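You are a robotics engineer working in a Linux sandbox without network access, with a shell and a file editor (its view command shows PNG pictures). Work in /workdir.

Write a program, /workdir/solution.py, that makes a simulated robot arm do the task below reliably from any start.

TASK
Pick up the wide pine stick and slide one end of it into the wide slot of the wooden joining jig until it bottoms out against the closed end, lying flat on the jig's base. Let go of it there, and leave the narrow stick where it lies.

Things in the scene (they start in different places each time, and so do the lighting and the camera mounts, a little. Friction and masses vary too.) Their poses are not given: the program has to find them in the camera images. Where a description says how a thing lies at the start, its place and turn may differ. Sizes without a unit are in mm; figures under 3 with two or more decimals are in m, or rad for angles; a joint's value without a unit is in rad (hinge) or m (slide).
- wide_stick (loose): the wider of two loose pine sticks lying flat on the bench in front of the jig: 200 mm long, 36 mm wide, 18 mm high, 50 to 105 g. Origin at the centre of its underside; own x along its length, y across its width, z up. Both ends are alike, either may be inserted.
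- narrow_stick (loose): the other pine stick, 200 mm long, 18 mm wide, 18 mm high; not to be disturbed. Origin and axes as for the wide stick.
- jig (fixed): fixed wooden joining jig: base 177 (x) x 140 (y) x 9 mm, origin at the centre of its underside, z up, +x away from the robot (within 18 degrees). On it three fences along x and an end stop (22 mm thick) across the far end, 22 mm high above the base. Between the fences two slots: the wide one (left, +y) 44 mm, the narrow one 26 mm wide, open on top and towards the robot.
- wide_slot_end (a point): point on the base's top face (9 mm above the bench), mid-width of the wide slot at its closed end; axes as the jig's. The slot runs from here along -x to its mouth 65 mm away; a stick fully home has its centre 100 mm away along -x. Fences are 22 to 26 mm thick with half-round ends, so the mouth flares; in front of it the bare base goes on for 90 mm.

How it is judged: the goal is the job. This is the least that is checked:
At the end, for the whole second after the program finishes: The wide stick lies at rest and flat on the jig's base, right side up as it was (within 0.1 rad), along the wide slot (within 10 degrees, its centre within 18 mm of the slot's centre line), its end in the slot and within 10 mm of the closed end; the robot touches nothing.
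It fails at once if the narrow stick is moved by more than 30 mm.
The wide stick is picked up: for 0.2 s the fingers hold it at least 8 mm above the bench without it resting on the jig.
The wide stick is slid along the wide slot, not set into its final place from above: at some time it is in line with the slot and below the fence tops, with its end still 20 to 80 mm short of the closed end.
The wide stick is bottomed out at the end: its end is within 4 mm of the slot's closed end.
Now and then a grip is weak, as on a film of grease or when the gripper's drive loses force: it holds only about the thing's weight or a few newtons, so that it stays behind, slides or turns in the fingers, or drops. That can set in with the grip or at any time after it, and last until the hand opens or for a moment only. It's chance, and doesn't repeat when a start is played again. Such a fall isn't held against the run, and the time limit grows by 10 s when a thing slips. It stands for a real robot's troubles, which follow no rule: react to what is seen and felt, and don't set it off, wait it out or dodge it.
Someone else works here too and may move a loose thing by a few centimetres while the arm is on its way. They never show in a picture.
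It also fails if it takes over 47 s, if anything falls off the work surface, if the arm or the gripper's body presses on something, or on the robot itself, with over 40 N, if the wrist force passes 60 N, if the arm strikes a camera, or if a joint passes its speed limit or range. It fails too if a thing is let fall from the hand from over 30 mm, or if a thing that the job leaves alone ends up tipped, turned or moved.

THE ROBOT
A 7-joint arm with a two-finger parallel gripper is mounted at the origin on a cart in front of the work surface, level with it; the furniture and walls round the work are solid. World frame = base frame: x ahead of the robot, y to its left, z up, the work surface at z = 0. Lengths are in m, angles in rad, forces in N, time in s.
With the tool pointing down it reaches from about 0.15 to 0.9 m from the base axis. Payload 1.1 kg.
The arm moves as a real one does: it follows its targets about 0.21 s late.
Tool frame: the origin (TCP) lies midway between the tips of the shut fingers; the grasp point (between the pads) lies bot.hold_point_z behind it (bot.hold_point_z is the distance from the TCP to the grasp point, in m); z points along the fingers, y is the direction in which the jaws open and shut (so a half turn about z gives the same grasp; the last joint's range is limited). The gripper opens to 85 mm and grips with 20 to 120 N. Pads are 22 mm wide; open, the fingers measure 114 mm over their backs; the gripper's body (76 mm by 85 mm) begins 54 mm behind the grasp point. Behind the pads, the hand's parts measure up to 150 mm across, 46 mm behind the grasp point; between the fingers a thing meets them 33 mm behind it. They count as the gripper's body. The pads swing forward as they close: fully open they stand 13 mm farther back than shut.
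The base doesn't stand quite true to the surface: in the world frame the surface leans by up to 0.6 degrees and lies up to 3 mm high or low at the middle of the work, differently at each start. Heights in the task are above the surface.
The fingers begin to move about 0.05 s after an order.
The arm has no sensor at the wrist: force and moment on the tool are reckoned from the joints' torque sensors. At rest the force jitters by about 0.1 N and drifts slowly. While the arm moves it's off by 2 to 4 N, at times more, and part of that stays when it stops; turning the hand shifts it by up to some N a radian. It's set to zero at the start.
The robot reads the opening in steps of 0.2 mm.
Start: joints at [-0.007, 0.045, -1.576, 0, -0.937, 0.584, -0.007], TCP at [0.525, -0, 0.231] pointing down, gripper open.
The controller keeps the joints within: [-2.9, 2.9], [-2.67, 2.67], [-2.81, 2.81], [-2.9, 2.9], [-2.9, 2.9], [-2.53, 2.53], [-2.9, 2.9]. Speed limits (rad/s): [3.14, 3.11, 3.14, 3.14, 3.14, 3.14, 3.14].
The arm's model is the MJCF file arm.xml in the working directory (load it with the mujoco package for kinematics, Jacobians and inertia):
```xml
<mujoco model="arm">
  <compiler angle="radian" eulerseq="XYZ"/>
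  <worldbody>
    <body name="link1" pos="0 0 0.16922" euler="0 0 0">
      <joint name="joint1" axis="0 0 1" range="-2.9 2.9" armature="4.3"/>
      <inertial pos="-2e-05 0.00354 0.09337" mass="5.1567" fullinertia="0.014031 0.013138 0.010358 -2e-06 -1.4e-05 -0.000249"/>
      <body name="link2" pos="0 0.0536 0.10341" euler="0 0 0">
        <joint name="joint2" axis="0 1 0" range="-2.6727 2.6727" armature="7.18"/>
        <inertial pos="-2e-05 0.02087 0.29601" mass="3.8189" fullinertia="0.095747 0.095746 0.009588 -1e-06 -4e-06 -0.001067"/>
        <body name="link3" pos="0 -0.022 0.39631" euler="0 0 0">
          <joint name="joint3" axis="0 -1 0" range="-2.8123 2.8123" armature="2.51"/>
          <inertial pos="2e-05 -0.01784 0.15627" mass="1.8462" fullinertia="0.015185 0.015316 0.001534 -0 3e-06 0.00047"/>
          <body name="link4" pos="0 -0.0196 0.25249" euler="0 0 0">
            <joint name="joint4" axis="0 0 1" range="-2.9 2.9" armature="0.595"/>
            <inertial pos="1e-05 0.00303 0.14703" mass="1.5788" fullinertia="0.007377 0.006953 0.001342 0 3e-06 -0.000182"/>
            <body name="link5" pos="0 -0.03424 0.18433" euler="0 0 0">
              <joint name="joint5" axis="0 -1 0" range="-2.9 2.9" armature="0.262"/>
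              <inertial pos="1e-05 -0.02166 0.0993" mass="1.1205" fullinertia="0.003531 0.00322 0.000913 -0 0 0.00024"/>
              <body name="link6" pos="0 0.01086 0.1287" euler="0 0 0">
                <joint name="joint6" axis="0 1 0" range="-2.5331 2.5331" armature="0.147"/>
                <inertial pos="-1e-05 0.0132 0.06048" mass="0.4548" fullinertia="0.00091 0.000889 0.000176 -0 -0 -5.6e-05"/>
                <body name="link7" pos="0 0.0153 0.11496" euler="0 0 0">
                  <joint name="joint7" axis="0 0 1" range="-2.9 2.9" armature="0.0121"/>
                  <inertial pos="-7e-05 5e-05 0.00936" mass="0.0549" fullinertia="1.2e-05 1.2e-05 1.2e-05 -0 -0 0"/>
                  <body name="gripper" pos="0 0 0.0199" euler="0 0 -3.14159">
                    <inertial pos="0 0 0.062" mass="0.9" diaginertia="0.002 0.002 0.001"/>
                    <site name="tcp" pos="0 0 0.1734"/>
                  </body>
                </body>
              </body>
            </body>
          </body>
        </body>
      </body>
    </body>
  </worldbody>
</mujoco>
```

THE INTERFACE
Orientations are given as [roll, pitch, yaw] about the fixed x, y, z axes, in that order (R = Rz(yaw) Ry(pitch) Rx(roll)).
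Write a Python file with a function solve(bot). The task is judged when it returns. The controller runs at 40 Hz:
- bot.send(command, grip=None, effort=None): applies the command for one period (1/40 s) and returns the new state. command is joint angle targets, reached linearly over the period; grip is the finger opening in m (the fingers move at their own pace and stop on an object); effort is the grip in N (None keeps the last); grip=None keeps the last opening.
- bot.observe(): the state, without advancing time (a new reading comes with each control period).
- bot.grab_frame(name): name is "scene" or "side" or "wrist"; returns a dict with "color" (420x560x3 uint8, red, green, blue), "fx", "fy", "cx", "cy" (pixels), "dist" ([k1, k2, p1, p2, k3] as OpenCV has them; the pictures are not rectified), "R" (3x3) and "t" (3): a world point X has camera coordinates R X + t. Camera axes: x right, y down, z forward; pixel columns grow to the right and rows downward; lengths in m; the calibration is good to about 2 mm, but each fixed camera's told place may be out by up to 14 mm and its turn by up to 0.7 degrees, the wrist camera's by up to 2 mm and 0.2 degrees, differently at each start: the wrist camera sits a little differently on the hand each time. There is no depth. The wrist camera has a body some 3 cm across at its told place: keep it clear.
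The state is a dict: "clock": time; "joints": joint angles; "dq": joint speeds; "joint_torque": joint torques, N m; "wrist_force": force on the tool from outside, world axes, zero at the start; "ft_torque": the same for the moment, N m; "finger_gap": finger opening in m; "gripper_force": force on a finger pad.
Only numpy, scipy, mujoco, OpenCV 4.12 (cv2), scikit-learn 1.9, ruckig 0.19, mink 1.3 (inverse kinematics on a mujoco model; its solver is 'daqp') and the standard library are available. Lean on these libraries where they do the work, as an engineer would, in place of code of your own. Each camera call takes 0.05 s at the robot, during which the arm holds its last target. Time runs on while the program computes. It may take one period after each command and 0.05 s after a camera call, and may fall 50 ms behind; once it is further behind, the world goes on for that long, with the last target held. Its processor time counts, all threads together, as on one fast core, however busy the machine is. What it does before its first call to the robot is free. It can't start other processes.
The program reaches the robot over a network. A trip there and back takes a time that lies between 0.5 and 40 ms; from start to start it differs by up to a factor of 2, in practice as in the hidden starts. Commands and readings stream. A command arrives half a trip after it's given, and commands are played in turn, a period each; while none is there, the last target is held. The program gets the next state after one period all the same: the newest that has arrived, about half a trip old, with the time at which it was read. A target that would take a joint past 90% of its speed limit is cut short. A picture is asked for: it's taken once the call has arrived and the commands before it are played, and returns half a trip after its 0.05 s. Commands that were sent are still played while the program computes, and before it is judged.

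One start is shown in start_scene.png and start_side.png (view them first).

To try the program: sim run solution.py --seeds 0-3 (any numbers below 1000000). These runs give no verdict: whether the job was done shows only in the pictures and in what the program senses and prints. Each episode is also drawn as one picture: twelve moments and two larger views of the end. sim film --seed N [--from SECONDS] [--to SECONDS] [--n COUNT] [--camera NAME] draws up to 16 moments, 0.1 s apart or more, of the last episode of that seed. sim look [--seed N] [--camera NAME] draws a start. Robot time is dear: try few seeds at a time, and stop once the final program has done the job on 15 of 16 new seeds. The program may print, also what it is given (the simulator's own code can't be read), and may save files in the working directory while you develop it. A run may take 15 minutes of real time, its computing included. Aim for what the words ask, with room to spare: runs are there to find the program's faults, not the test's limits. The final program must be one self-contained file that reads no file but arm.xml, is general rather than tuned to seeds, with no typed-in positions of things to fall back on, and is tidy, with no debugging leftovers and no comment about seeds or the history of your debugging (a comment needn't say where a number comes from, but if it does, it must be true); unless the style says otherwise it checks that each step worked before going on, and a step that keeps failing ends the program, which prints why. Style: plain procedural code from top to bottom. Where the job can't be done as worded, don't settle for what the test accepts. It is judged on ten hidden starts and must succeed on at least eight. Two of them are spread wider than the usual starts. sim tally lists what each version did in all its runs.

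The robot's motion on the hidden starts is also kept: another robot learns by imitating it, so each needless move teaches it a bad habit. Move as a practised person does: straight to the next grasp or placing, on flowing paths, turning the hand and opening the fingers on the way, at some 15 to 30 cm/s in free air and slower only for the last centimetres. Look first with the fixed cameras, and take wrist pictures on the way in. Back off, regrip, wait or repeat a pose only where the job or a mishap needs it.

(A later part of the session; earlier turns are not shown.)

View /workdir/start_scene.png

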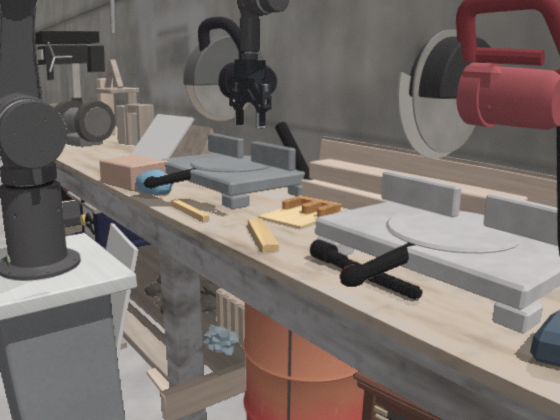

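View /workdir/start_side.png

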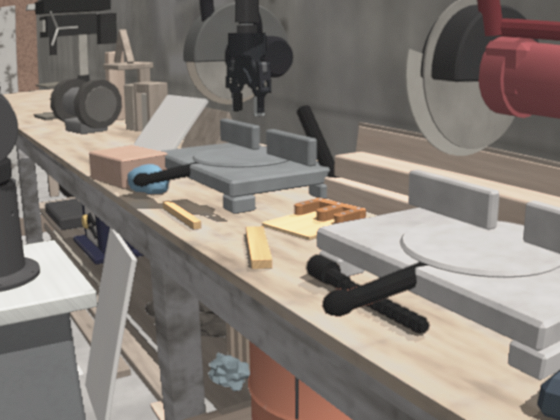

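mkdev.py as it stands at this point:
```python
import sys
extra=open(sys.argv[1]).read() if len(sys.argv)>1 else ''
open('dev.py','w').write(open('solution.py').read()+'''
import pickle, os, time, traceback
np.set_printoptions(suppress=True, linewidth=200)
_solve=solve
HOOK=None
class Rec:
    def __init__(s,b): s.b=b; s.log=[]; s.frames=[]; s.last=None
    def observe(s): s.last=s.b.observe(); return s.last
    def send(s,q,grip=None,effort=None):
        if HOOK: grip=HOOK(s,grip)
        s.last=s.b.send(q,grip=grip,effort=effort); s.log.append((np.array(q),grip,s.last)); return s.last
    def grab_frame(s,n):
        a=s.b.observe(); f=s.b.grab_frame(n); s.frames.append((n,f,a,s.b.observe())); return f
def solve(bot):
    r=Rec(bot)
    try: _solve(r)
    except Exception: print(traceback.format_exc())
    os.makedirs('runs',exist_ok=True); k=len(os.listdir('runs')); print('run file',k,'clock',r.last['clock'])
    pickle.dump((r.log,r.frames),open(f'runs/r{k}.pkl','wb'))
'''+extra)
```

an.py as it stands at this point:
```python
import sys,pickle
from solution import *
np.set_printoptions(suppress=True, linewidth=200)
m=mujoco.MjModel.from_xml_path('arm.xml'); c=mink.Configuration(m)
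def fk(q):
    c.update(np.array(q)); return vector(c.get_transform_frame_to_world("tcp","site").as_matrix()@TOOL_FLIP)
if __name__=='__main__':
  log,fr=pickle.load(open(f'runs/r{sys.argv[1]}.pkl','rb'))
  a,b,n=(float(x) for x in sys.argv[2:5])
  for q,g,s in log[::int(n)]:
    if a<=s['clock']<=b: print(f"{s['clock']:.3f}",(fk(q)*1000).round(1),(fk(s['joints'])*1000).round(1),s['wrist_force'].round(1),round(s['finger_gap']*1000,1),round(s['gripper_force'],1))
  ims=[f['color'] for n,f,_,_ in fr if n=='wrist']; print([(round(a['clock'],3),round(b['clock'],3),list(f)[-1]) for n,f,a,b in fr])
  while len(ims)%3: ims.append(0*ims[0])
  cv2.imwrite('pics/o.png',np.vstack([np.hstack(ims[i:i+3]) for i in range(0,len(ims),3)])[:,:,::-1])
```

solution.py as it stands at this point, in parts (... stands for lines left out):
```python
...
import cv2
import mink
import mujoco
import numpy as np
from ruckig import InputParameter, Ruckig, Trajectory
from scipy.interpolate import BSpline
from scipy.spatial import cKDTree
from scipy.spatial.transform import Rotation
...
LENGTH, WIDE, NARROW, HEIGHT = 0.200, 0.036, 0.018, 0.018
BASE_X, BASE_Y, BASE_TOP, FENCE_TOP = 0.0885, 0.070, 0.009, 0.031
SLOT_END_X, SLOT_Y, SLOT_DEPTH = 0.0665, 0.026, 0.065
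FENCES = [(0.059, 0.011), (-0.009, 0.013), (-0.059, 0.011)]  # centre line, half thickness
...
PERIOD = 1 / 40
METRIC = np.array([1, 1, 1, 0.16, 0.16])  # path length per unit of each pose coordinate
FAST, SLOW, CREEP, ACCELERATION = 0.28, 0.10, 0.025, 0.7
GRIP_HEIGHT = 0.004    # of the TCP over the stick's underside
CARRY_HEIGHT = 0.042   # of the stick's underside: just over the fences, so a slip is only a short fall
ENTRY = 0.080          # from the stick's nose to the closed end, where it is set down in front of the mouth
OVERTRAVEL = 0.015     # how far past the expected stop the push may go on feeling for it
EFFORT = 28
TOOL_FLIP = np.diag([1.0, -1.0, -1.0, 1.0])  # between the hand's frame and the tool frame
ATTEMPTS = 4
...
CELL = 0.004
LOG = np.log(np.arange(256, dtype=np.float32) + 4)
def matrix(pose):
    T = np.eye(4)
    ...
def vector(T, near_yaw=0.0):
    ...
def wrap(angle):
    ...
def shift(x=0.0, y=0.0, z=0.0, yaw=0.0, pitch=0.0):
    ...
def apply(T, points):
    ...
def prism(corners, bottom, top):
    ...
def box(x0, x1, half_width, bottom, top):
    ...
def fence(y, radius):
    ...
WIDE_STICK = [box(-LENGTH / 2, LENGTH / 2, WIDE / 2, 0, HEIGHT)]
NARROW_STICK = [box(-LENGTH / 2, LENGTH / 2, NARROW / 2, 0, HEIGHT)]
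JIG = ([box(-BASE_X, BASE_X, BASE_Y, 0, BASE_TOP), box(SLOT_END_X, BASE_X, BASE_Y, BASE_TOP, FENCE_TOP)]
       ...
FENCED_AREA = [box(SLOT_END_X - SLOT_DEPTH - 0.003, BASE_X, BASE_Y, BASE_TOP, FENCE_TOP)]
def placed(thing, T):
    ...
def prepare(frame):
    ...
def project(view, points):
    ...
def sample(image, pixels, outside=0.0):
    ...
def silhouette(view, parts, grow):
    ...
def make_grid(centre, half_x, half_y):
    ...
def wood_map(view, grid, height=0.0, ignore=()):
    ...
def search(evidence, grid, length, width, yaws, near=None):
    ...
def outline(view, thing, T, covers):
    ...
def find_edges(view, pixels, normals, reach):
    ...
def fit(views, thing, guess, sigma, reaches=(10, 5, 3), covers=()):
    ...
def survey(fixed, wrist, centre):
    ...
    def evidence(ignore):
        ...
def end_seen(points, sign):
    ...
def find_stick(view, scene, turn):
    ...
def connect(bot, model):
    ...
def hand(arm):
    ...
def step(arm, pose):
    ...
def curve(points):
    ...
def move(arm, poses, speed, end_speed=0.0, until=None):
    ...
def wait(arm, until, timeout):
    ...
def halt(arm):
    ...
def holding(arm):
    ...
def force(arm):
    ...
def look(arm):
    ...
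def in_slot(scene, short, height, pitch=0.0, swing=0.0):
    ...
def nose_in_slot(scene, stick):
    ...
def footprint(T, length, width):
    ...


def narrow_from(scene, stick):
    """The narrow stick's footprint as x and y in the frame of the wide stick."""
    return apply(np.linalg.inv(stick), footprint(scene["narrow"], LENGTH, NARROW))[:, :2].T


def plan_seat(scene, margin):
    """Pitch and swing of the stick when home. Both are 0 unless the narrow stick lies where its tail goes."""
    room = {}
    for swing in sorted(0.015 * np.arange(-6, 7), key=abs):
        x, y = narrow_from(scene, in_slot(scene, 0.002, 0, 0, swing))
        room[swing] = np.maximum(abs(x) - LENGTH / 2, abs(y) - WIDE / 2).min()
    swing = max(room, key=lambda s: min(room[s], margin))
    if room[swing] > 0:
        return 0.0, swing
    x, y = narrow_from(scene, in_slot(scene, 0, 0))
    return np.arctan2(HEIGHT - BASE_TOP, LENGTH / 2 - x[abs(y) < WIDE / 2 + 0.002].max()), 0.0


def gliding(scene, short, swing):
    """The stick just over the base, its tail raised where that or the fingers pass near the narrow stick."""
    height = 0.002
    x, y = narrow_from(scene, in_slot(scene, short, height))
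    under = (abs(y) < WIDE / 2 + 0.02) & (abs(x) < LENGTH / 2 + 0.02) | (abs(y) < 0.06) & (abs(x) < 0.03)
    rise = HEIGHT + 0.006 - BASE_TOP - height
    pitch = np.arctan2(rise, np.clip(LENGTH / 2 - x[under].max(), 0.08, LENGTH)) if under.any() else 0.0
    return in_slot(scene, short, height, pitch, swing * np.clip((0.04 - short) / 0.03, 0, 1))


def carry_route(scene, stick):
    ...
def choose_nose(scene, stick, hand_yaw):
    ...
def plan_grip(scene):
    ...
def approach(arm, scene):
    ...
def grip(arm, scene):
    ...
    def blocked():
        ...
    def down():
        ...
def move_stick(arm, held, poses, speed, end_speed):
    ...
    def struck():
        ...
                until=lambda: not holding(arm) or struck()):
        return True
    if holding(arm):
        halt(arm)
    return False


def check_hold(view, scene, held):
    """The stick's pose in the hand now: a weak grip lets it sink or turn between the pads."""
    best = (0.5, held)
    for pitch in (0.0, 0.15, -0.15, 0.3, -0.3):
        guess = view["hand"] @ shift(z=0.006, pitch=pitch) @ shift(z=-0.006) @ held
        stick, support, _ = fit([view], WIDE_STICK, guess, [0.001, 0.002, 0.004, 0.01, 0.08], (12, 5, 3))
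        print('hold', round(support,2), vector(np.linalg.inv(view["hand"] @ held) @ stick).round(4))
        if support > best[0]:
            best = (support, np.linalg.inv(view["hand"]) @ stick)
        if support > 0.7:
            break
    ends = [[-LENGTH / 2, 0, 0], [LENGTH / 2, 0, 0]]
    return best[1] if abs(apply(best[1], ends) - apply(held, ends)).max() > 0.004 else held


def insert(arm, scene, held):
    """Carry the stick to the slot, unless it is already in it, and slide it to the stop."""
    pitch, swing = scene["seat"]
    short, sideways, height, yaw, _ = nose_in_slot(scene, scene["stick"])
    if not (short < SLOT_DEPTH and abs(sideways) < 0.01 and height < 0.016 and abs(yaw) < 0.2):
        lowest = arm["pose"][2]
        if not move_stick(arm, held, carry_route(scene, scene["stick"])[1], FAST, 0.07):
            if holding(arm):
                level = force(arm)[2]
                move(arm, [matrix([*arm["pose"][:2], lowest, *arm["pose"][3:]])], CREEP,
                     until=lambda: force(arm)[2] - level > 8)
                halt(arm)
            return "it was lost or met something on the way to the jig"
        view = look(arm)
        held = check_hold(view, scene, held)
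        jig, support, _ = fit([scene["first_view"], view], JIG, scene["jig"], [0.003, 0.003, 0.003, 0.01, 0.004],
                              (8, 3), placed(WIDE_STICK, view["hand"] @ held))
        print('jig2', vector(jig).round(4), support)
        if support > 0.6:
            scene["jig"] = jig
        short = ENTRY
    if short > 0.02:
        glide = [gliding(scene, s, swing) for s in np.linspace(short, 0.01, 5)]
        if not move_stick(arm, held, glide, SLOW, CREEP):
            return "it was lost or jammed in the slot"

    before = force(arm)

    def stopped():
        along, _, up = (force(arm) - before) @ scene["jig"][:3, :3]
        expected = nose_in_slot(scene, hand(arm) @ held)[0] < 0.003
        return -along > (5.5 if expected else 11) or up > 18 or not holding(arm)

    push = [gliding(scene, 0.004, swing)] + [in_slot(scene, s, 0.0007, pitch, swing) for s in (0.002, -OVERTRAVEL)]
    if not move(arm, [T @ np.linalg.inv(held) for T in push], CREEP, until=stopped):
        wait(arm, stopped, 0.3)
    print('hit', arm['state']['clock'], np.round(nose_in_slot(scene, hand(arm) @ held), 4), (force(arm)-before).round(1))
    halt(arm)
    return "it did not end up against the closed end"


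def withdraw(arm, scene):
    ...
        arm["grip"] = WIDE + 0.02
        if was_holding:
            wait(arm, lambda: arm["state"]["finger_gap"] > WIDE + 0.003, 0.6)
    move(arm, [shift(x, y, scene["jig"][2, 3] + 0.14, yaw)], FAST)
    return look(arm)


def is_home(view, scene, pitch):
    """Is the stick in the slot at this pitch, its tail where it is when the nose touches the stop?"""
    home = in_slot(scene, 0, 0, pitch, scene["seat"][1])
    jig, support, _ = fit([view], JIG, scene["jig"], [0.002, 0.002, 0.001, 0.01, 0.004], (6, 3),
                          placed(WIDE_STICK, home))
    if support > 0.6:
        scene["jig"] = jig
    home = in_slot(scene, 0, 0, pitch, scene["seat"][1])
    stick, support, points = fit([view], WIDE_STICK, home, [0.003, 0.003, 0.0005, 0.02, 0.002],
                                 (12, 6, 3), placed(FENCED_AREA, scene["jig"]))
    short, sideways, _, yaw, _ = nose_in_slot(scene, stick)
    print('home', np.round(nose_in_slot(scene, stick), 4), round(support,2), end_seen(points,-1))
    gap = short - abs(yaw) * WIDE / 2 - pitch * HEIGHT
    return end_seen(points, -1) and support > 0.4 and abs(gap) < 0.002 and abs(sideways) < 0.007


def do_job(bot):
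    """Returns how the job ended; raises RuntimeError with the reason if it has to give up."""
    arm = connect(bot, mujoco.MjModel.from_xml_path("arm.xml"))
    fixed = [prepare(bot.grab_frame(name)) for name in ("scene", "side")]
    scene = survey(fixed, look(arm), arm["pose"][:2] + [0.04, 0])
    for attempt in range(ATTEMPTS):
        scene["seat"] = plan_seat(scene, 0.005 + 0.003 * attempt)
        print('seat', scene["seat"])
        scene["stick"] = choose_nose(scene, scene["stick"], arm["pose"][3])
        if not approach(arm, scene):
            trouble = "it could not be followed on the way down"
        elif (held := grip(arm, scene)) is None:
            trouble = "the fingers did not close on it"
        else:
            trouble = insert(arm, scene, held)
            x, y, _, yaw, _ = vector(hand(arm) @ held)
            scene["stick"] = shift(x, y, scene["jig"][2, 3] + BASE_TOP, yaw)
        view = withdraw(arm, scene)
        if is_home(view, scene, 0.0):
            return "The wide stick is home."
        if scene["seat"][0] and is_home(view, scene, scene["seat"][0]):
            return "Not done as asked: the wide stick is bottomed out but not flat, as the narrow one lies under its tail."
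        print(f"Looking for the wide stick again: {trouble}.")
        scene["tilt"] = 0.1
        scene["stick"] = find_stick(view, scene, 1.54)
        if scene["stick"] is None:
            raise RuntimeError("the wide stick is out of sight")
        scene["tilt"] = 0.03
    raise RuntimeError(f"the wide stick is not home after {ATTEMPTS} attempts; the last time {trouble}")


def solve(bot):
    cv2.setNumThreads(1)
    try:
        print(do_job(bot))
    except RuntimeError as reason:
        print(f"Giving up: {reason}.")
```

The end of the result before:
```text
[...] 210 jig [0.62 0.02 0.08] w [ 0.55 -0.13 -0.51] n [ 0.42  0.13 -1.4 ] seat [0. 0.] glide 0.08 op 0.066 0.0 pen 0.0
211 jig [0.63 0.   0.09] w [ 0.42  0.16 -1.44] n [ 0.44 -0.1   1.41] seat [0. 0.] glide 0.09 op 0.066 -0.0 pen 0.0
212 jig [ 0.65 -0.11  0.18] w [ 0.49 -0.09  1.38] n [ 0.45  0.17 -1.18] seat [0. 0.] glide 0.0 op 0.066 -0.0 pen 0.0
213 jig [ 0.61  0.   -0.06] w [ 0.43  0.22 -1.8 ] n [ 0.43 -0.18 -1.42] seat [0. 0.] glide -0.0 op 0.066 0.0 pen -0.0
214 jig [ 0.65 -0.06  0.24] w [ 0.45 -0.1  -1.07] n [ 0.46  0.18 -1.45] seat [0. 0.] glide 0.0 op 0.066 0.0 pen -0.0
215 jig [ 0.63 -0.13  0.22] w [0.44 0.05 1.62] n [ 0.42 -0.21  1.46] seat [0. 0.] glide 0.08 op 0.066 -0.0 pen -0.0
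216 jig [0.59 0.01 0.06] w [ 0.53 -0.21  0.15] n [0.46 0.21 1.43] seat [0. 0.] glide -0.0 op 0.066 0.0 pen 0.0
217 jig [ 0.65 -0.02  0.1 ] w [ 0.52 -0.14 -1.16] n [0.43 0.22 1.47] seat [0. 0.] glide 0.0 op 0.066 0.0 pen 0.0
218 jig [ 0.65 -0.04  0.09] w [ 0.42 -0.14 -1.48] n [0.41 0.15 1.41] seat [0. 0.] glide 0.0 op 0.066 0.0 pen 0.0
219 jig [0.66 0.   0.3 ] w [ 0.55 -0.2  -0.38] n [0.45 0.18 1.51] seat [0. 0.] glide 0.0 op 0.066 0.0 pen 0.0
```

```bash
cd /workdir; python - <<'E'
s=open('solution.py').read()
def rep(a,b):
    global s
    assert s.count(a)==1,a
    s=s.replace(a,b)
def between(a,b,new):
    global s
    i=s.index(a); j=s.index(b,i) if b else len(s)
    s=s[:i]+new+s[j:]
between("def plan_seat","def gliding",'''def plan_swing(scene, margin):
    """The least swing in the slot that lets the stick's tail lie beside the narrow stick rather than on it."""
    room = {}
    for swing in sorted(0.015 * np.arange(-6, 7), key=abs):
        x, y = narrow_from(scene, in_slot(scene, 0.002, 0, swing=swing))
        room[swing] = np.maximum(abs(x) - LENGTH / 2, abs(y) - WIDE / 2).min()
    swing = max(room, key=lambda s: min(room[s], margin))
    print('room', swing, room[swing])
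    if room[swing] <= 0:
        raise RuntimeError("the narrow stick lies where the wide one's tail must go, "
                           "so the wide one cannot lie flat in the slot unless the narrow one is moved")
    return swing


''')
rep("def gliding(scene, short, swing):","def gliding(scene, short):")
rep("pitch, swing * np.clip","pitch, scene[\"swing\"] * np.clip")
rep('    pitch, swing = scene["seat"]\n','')
rep("gliding(scene, s, swing)","gliding(scene, s)")
rep("[gliding(scene, 0.004, swing)] + [in_slot(scene, s, 0.0007, pitch, swing) for","[gliding(scene, 0.004)] + [in_slot(scene, s, 0.0007, swing=scene[\"swing\"]) for")
between("def check_hold","def insert",'''def check_hold(view, scene, held):
    """The stick's pose in the hand now: a weak grip lets it sink or turn between the pads."""
    _, support, _ = fit([view], WIDE_STICK, view["hand"] @ held, [1e-5] * 5, (4,))
    print('hold0', round(support,2))
    best, needed = held, max(support + 0.2, 0.5)
    for pitch in (0.0, 0.15, -0.15, 0.3, -0.3):
        if needed > 0.9:
            break
        guess = view["hand"] @ shift(z=0.006, pitch=pitch) @ shift(z=-0.006) @ held
        stick, support, _ = fit([view], WIDE_STICK, guess, [0.001, 0.0003, 0.004, 0.002, 0.08], (12, 5, 3))
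        print('hold', round(support,2), vector(np.linalg.inv(view["hand"] @ held) @ stick).round(4))
        if support > needed:
            best, needed = np.linalg.inv(view["hand"]) @ stick, support
    return best


''')
rep("check_hold(view, scene, held):","check_hold(view, held):")
rep("check_hold(view, scene, held)","check_hold(view, held)")
between("def is_home","def solve",'''def is_home(view, scene):
    """Is the stick in the slot, its tail where it is when the stick lies flat with its nose at the stop?"""
    jig, support, _ = fit([view], JIG, scene["jig"], [0.002, 0.002, 0.001, 0.01, 0.004], (6, 3),
                          placed(WIDE_STICK, in_slot(scene, 0, 0, swing=scene["swing"])))
    if support > 0.6:
        scene["jig"] = jig
    stick, support, points = fit([view], WIDE_STICK, in_slot(scene, 0, 0, swing=scene["swing"]),
                                 [0.003, 0.003, 0.0005, 0.02, 0.002], (12, 6, 3), placed(FENCED_AREA, scene["jig"]))
    short, sideways, _, yaw, _ = nose_in_slot(scene, stick)
    print('home', np.round(nose_in_slot(scene, stick), 4), round(support,2), end_seen(points,-1))
    gap = short - abs(yaw) * WIDE / 2
    return end_seen(points, -1) and support > 0.4 and abs(gap) < 0.002 and abs(sideways) < 0.007


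def take_stock(view, scene):
    """After a mishap: find the wide stick, which may lie turned and propped on something, and the narrow one."""
    scene["tilt"] = 0.1
    scene["stick"] = find_stick(view, scene, 1.54)
    scene["tilt"] = 0.03
    if scene["stick"] is None:
        raise RuntimeError("the wide stick is out of sight")
    narrow, support, _ = fit([view], NARROW_STICK, scene["narrow"], [0.003, 0.003, 0.0005, 0.02, 0.002],
                             covers=placed(WIDE_STICK, scene["stick"]))
    if support > 0.8:
        scene["narrow"] = narrow


def do_job(bot):
    """Returns with the stick home, or raises RuntimeError with the reason why not."""
    arm = connect(bot, mujoco.MjModel.from_xml_path("arm.xml"))
    fixed = [prepare(bot.grab_frame(name)) for name in ("scene", "side")]
    scene = survey(fixed, look(arm), arm["pose"][:2] + [0.04, 0])
    for attempt in range(ATTEMPTS):
        scene["swing"] = plan_swing(scene, 0.005 + 0.003 * attempt)
        scene["stick"] = choose_nose(scene, scene["stick"], arm["pose"][3])
        if not approach(arm, scene):
            trouble = "it could not be followed on the way down"
        elif (held := grip(arm, scene)) is None:
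            trouble = "the fingers did not close on it"
        else:
            trouble = insert(arm, scene, held)
            x, y, _, yaw, _ = vector(hand(arm) @ held)
            scene["stick"] = shift(x, y, scene["jig"][2, 3] + BASE_TOP, yaw)
        view = withdraw(arm, scene)
        if is_home(view, scene):
            return
        print(f"The wide stick is not home yet: {trouble}.")
        take_stock(view, scene)
    raise RuntimeError(f"the wide stick is not home after {ATTEMPTS} attempts; the last time {trouble}")


''')
rep("""        print(do_job(bot))
""","""        do_job(bot)
        print("The wide stick is home.")
""")
open('solution.py','w').write(s)
E
python mkdev.py; sim run dev.py --seeds 120,134,147,102,163,188,3,6 2>&1 | grep -v "^    \(wide\|jig\|narrow\) "
```

```text
seed 120: ran (1.97 s, 0.42 s of it while the program computed)
  peaks (forces smoothed over 0.04 s; joint_speed as a share of its limit): {'wrist_N': 0.07, 'joint_speed': 0.0}
  printed:
    room -0.09 -0.013482331002882347
    Giving up: the narrow stick lies where the wide one's tail must go, so the wide one cannot lie flat in the slot unless the narrow one is moved.
    run file 11 clock 0.0
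seed 134: ran (13.02 s, 0.53 s of it while the program computed)
  peaks (forces smoothed over 0.04 s; joint_speed as a share of its limit): {'wrist_N': 14.1, 'joint_speed': 0.5}; upsets: ['wide_stick was moved 31 mm at 1.5 s']
  printed:
    room 0.09 0.00414574447823381
    find [ 0.4792  0.1356 -0.0007 -1.071   0.0004] 0.91 0.42 49
    find [ 0.4467  0.1179 -0.0013 -1.0708  0.0021] 0.91 0.99 125
    moved 1.9917 0.0307
    find [ 0.4465  0.1178 -0.0026 -1.0693  0.0026] 0.84 1.0 88
    moved 2.5333 0.0004
    gripped 1.0 [-0.0002  0.0009 -0.0048 -0.0012  0.0009]
    home [ 0.0001  0.0024  0.      0.09   -0.    ] 0.0 False
    The wide stick is not home yet: it was lost or met something on the way to the jig.
    find [ 0.4427  0.1144 -0.0015 -1.0357  0.0121] 0.87 1.0 118
    room 0.09 0.00414574447823381
    find [ 0.4426  0.1142 -0.0025 -1.035   0.0124] 0.94 1.0 118
    moved 5.5167 0.0003
    find [ 0.4427  0.1143 -0.0032 -1.0348  0.0109] 0.85 1.0 88
    moved 5.9833 0.0001
    gripped 1.0 [ 0.      0.0009 -0.0044 -0.0011 -0.0041]
    hold0 0.97
    jig2 [ 0.5749 -0.1223 -0.004   0.1706 -0.0008] 1.0
    hit 10.5167 [ 0.0026  0.0038 -0.0007  0.0909  0.0228] [-5.9  1.6  3.5]
    home [0.002  0.0031 0.     0.0885 0.    ] 0.93 True
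    The wide stick is home.
    run file 16 clock 11.6167
seed 147: ran (8.61 s, 0.42 s of it while the program computed)
  peaks (forces smoothed over 0.04 s; joint_speed as a share of its limit): {'wrist_N': 10.16, 'joint_speed': 0.17}; upsets: ['wide_stick was moved 27 mm at 1.2 s']
  printed:
    room -0.09 0.00020021272349273964
    find [ 0.504   0.0294 -0.0019  0.0684 -0.0003] 0.94 0.06 7
    find [ 0.5024  0.0537 -0.0017  0.0645  0.0003] 0.94 1.0 126
    moved 1.5667 0.026
    find [ 0.5028  0.0537 -0.0025  0.0639  0.0004] 0.81 1.0 96
    moved 2.0667 0.0005
    gripped 1.0 [-0.0006 -0.0009 -0.0048  0.0019  0.0012]
    hold0 0.67
    hold 0.98 [ 0.      0.0002  0.0011  0.0012 -0.0183]
    jig2 [ 0.608  -0.1142 -0.0019  0.0354 -0.0023] 1.0
    hit 6.1083 [ 0.0027 -0.0014 -0.0004 -0.0893  0.0238] [-5.6  0.8  4.8]
    home [ 0.0016 -0.0016 -0.     -0.0932  0.    ] 0.99 True
    The wide stick is home.
    run file 13 clock 7.2083
seed 102: ran (9.27 s, 0.41 s of it while the program computed)
  peaks (forces smoothed over 0.04 s; joint_speed as a share of its limit): {'wrist_N': 13.07, 'joint_speed': 0.4}; upsets: ['wide_stick was moved 26 mm at 1.3 s']
  printed:
    room 0.0 0.01989100675095543
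    find [ 0.4967 -0.1884 -0.0028  0.5165 -0.0006] 0.91 0.02 2
    find [ 0.4711 -0.1805 -0.0039  0.516  -0.0005] 0.91 1.0 106
    moved 1.9167 0.0266
    find [ 0.4712 -0.1802 -0.0051  0.5162 -0.0003] 0.81 1.0 93
    moved 2.4167 0.0003
    gripped 1.0 [-0.0002 -0.0001 -0.0049  0.0002  0.001 ]
    hold0 1.0
    jig2 [ 0.5889 -0.0141 -0.0036 -0.1197 -0.0029] 1.0
    hit 6.8083 [ 0.0001 -0.0009  0.0001 -0.0007  0.0162] [-6.2 -0.7  1.8]
    home [ 0.0006 -0.0008 -0.     -0.001  -0.    ] 1.0 True
    The wide stick is home.
    run file 12 clock 7.8833
seed 163: ran (8.41 s, 0.5 s of it while the program computed)
  peaks (forces smoothed over 0.04 s; joint_speed as a share of its limit): {'wrist_N': 12.68, 'joint_speed': 0.3}
  printed:
    room 0.0 0.21645237579162271
    find [ 0.5121  0.0097 -0.0008  0.6446  0.0007] 0.94 1.0 118
    moved 1.6833 0.0009
    find [ 0.5125  0.0097 -0.0021  0.6443  0.0013] 0.87 1.0 99
    moved 2.1583 0.0004
    gripped 1.0 [-0.0005 -0.0005 -0.005   0.0005  0.0016]
    hold0 1.0
    jig2 [ 0.6249 -0.1425 -0.0022  0.1859  0.004 ] 0.9834254143646409
    hit 5.925 [ 0.0005  0.0005 -0.0004 -0.0003  0.0065] [-6.9 -1.7  1.9]
    home [ 0.0003  0.0014 -0.      0.0002 -0.    ] 1.0 True
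    The wide stick is home.
    run file 14 clock 7.025
seed 188: stopped at 3.16 s: the force at the wrist passed 60 N (3.16 s, 0.38 s of it while the program computed)
  peaks (forces smoothed over 0.04 s; joint_speed as a share of its limit): {'wrist_N': 65.53, 'joint_speed': 0.5}
  printed:
    room 0.0 0.011410764987838912
    find [ 0.5035  0.1973  0.0038 -1.8501  0.0017] 0.97 1.0 118
    moved 2.3667 0.0024
    find [ 0.5037  0.1972  0.003  -1.8506  0.0021] 0.89 1.0 92
    moved 2.775 0.0002
seed 3: ran (8.93 s, 0.4 s of it while the program computed)
  peaks (forces smoothed over 0.04 s; joint_speed as a share of its limit): {'wrist_N': 14.06, 'joint_speed': 0.55}; upsets: ['wide_stick was moved 25 mm at 1.3 s']
  printed:
    room 0.0 0.06475783082045201
    find [ 0.4841 -0.0974 -0.0026  1.4584 -0.0007] 0.93 0.14 17
    find [ 0.4618 -0.0845 -0.0029  1.435  -0.0005] 0.93 1.0 120
    moved 2.05 0.025
    find [ 0.462  -0.0845 -0.0034  1.4344 -0.0008] 0.89 1.0 91
    moved 2.5417 0.0002
    gripped 1.0 [ 0.0001 -0.0005 -0.0047 -0.0002 -0.0003]
    hold0 0.76
    jig2 [ 0.6341 -0.0443 -0.0022  0.0544 -0.0022] 1.0
    hit 6.45 [ 0.0002  0.0002  0.001  -0.0003  0.0006] [-6.4 -0.4  2.8]
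    home [ 0.0001  0.0009 -0.     -0.0001 -0.    ] 0.93 True
    The wide stick is home.
    run file 15 clock 7.55
seed 6: ran (9.65 s, 0.42 s of it while the program computed)
  peaks (forces smoothed over 0.04 s; joint_speed as a share of its limit): {'wrist_N': 13.93, 'joint_speed': 0.56}
  printed:
    room 0.0 0.057473894192125494
    find [ 0.4426  0.1849  0.0045 -1.8087  0.0016] 0.95 1.0 118
    moved 2.4 0.0048
    find [ 0.4427  0.1849  0.004  -1.8087  0.0018] 0.91 1.0 94
    moved 2.8083 0.0001
    gripped 1.0 [ 0.0003 -0.0011 -0.0047  0.0005 -0.0007]
    hold0 0.77
    jig2 [ 0.5973 -0.0075  0.0031 -0.0692  0.0001] 1.0
    hit 7.15 [-0.0005 -0.0001  0.0002  0.0001  0.0045] [-5.8  1.6  2.4]
    home [ 0.0006  0.0001 -0.     -0.0013 -0.    ] 0.96 True
    The wide stick is home.
    run file 17 clock 8.25
seed 3 drawn, picture: /workdir/pics/film_31_3.png
seed 6 drawn, picture: /workdir/pics/film_31_6.png
seed 102 drawn, picture: /workdir/pics/film_31_102.png
seed 134 drawn, picture: /workdir/pics/film_31_134.png
seed 147 drawn, picture: /workdir/pics/film_31_147.png
seed 163 drawn, picture: /workdir/pics/film_31_163.png
seed 188 drawn, picture: /workdir/pics/film_31_188.png
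8 run
```

```bash
cd /workdir; python an.py 16 3.2 5 2 | cut -c1-140; sim film --seed 188 --from 2.6 --to 3.2 --n 4 --camera side; sim film --seed 188 --from 2.3 --to 3.2 --n 6 --camera wrist
```

View /workdir/pics/film_31_188.png

```text
3.217 [  446.5   117.8     1.4 -1069.3     2.6] [  446.    117.6     3.  -1069.5     2.9] [-1.1  2.8  1.2] 64.7 0.0
3.267 [  446.5   117.8     1.4 -1069.3     2.6] [  446.2   117.7     2.4 -1069.4     2.8] [-1.3  2.8  0.7] 57.8 0.0
3.317 [  446.5   117.8     1.4 -1069.3     2.6] [  446.5   117.7     2.1 -1069.3     2.6] [-2.   2.7  1.4] 50.4 0.0
3.367 [  446.5   117.8     1.4 -1069.3     2.6] [  446.7   117.8     2.  -1069.3     2.5] [-2.3  2.4  1.9] 42.8 0.0
3.417 [  446.5   117.8     1.4 -1069.3     2.6] [  446.8   117.8     2.  -1069.2     2.4] [-0.2  3.9 29.5] 35.5 20.1
3.558 [  446.5   117.8     1.5 -1069.2     2.6] [  447.2   117.9     2.  -1069.2     2.2] [-4.7  1.7 16.1] 35.2 30.6
3.608 [  446.5   117.7     2.7 -1069.2     2.5] [  447.2   117.9     1.9 -1069.2     2.1] [-3.   2.8  1.9] 35.2 29.1
3.658 [  446.6   117.6     5.6 -1068.4     2.3] [  447.1   117.9     1.9 -1069.2     2.2] [-2.5  2.7  1.8] 35.7 12.8
3.708 [  446.6   117.1    10.2 -1065.4     1.9] [  447.1   117.9     1.9 -1069.2     2.2] [-2.3  2.8  1.9] 35.9 6.4
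3.758 [  446.8   115.5    16.2 -1057.2     1.4] [  447.1   117.9     1.9 -1069.2     2.2] [-2.3  2.8  1.3] 35.9 5.4
3.808 [  447.    112.3    23.1 -1039.8     0.8] [  447.1   117.9     1.9 -1068.5     2.2] [-2.8  3.2  0.5] 35.9 5.2
3.858 [  447.3   106.7    29.9 -1010.3     0.2] [  446.4   117.5     3.  -1066.3     2.5] [-1.2  3.3 -0.4] 35.9 5.0
3.908 [ 447.7   98.8   35.4 -968.8   -0.3] [  444.4   116.3     5.5 -1060.9     3.8] [-0.4  2.8 -1.9] 35.9 4.6
3.958 [ 448.1   89.2   39.4 -917.8   -0.6] [  443.1   114.4    10.  -1050.2     4.6] [-1.6  1.5 -3.2] 35.9 3.7
4.008 [ 448.6   78.6   41.8 -862.2   -0.8] [  443.6   111.6    15.8 -1032.2     4.5] [-1.8  4.2 -2.7] 35.9 1.9
4.058 [ 449.    67.9   42.9 -805.8   -0.9] [  444.8   107.4    21.9 -1005.7     3.9] [-1.5  5.  -1.9] 28.8 0.0
4.108 [ 449.2   58.8   48.4 -757.1   -0.9] [ 445.9  101.3   27.4 -971.3    3.3] [ 1.5  4.1 -0.7] 20.7 0.0
4.158 [ 448.8   59.5   61.8 -760.    -0.8] [ 446.7   93.7   31.8 -930.4    2.9] [-0.9  2.7  1. ] 18.1 0.0
4.208 [ 448.2   64.6   73.9 -785.8   -0.7] [ 447.4   85.1   35.5 -886.3    2.6] [-0.7  1.8 -0.4] 25.0 0.0
4.258 [ 447.7   70.8   85.1 -817.7   -0.6] [ 446.9   76.7   39.7 -849.3    3.6] [-0.5  2.5 -1.3] 32.6 0.0
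4.308 [ 447.1   77.5   95.7 -852.    -0.5] [ 445.9   70.8   45.8 -826.5    5.3] [-1.6  1.2 -3.6] 39.9 0.0
4.358 [ 446.6   84.1  105.3 -885.8   -0.4] [ 445.4   68.4   54.1 -818.1    6. ] [-1.3  1.7 -1.8] 47.3 0.0
4.408 [ 446.1   90.   113.5 -916.2   -0.3] [ 445.6   68.9   64.2 -820.9    5.6] [ 1.   0.7 -2. ] 54.6 0.0
4.458 [ 445.7   95.1  120.4 -942.5   -0.2] [ 446.4   71.5   75.1 -835.1    4.3] [-1.7  0.1 -1. ] 56.0 0.0
4.508 [ 445.4   99.4  126.  -964.4   -0.1] [ 447.2   75.8   85.8 -854.8    2.9] [ 0.4  0.1 -0.1] 56.0 0.0
4.558 [ 445.2  102.7  130.3 -981.7   -0.1] [ 447.4   80.8   95.7 -877.4    2.2] [1.2 0.4 0.3] 56.0 0.0
4.608 [ 445.   105.2  133.5 -994.3   -0. ] [ 447.2   85.9  104.4 -900.8    1.9] [-1.   0.1 -1. ] 56.0 0.0
4.658 [  444.9   106.7   135.4 -1002.1     0. ] [ 446.8   90.8  111.9 -923.3    1.8] [ 0.8  1.  -1.3] 56.0 0.0
4.708 [  444.8   107.3   136.2 -1005.2     0. ] [ 446.5   95.1  118.3 -943.8    1.8] [-0.6  0.4 -0.6] 56.0 0.0
4.758 [  444.8   107.4   136.3 -1005.7     0. ] [ 446.2   98.8  123.5 -961.3    1.9] [-0.1  1.2  0.2] 56.0 0.0
4.992 [  444.8   107.4   136.1 -1005.9     0.1] [  444.7   106.5   133.9 -1000.7     2.5] [ 1.3  0.5 -0.8] 56.0 0.0
[(0.0, 0.067, 't'), (0.067, 0.158, 't'), (0.158, 0.242, 't'), (1.992, 2.083, 't'), (2.533, 2.617, 't'), (3.417, 3.508, 't'), (4.758, 4.842, 
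picture: /workdir/pics/part_0_188.png
picture: /workdir/pics/part_1_188.png
```

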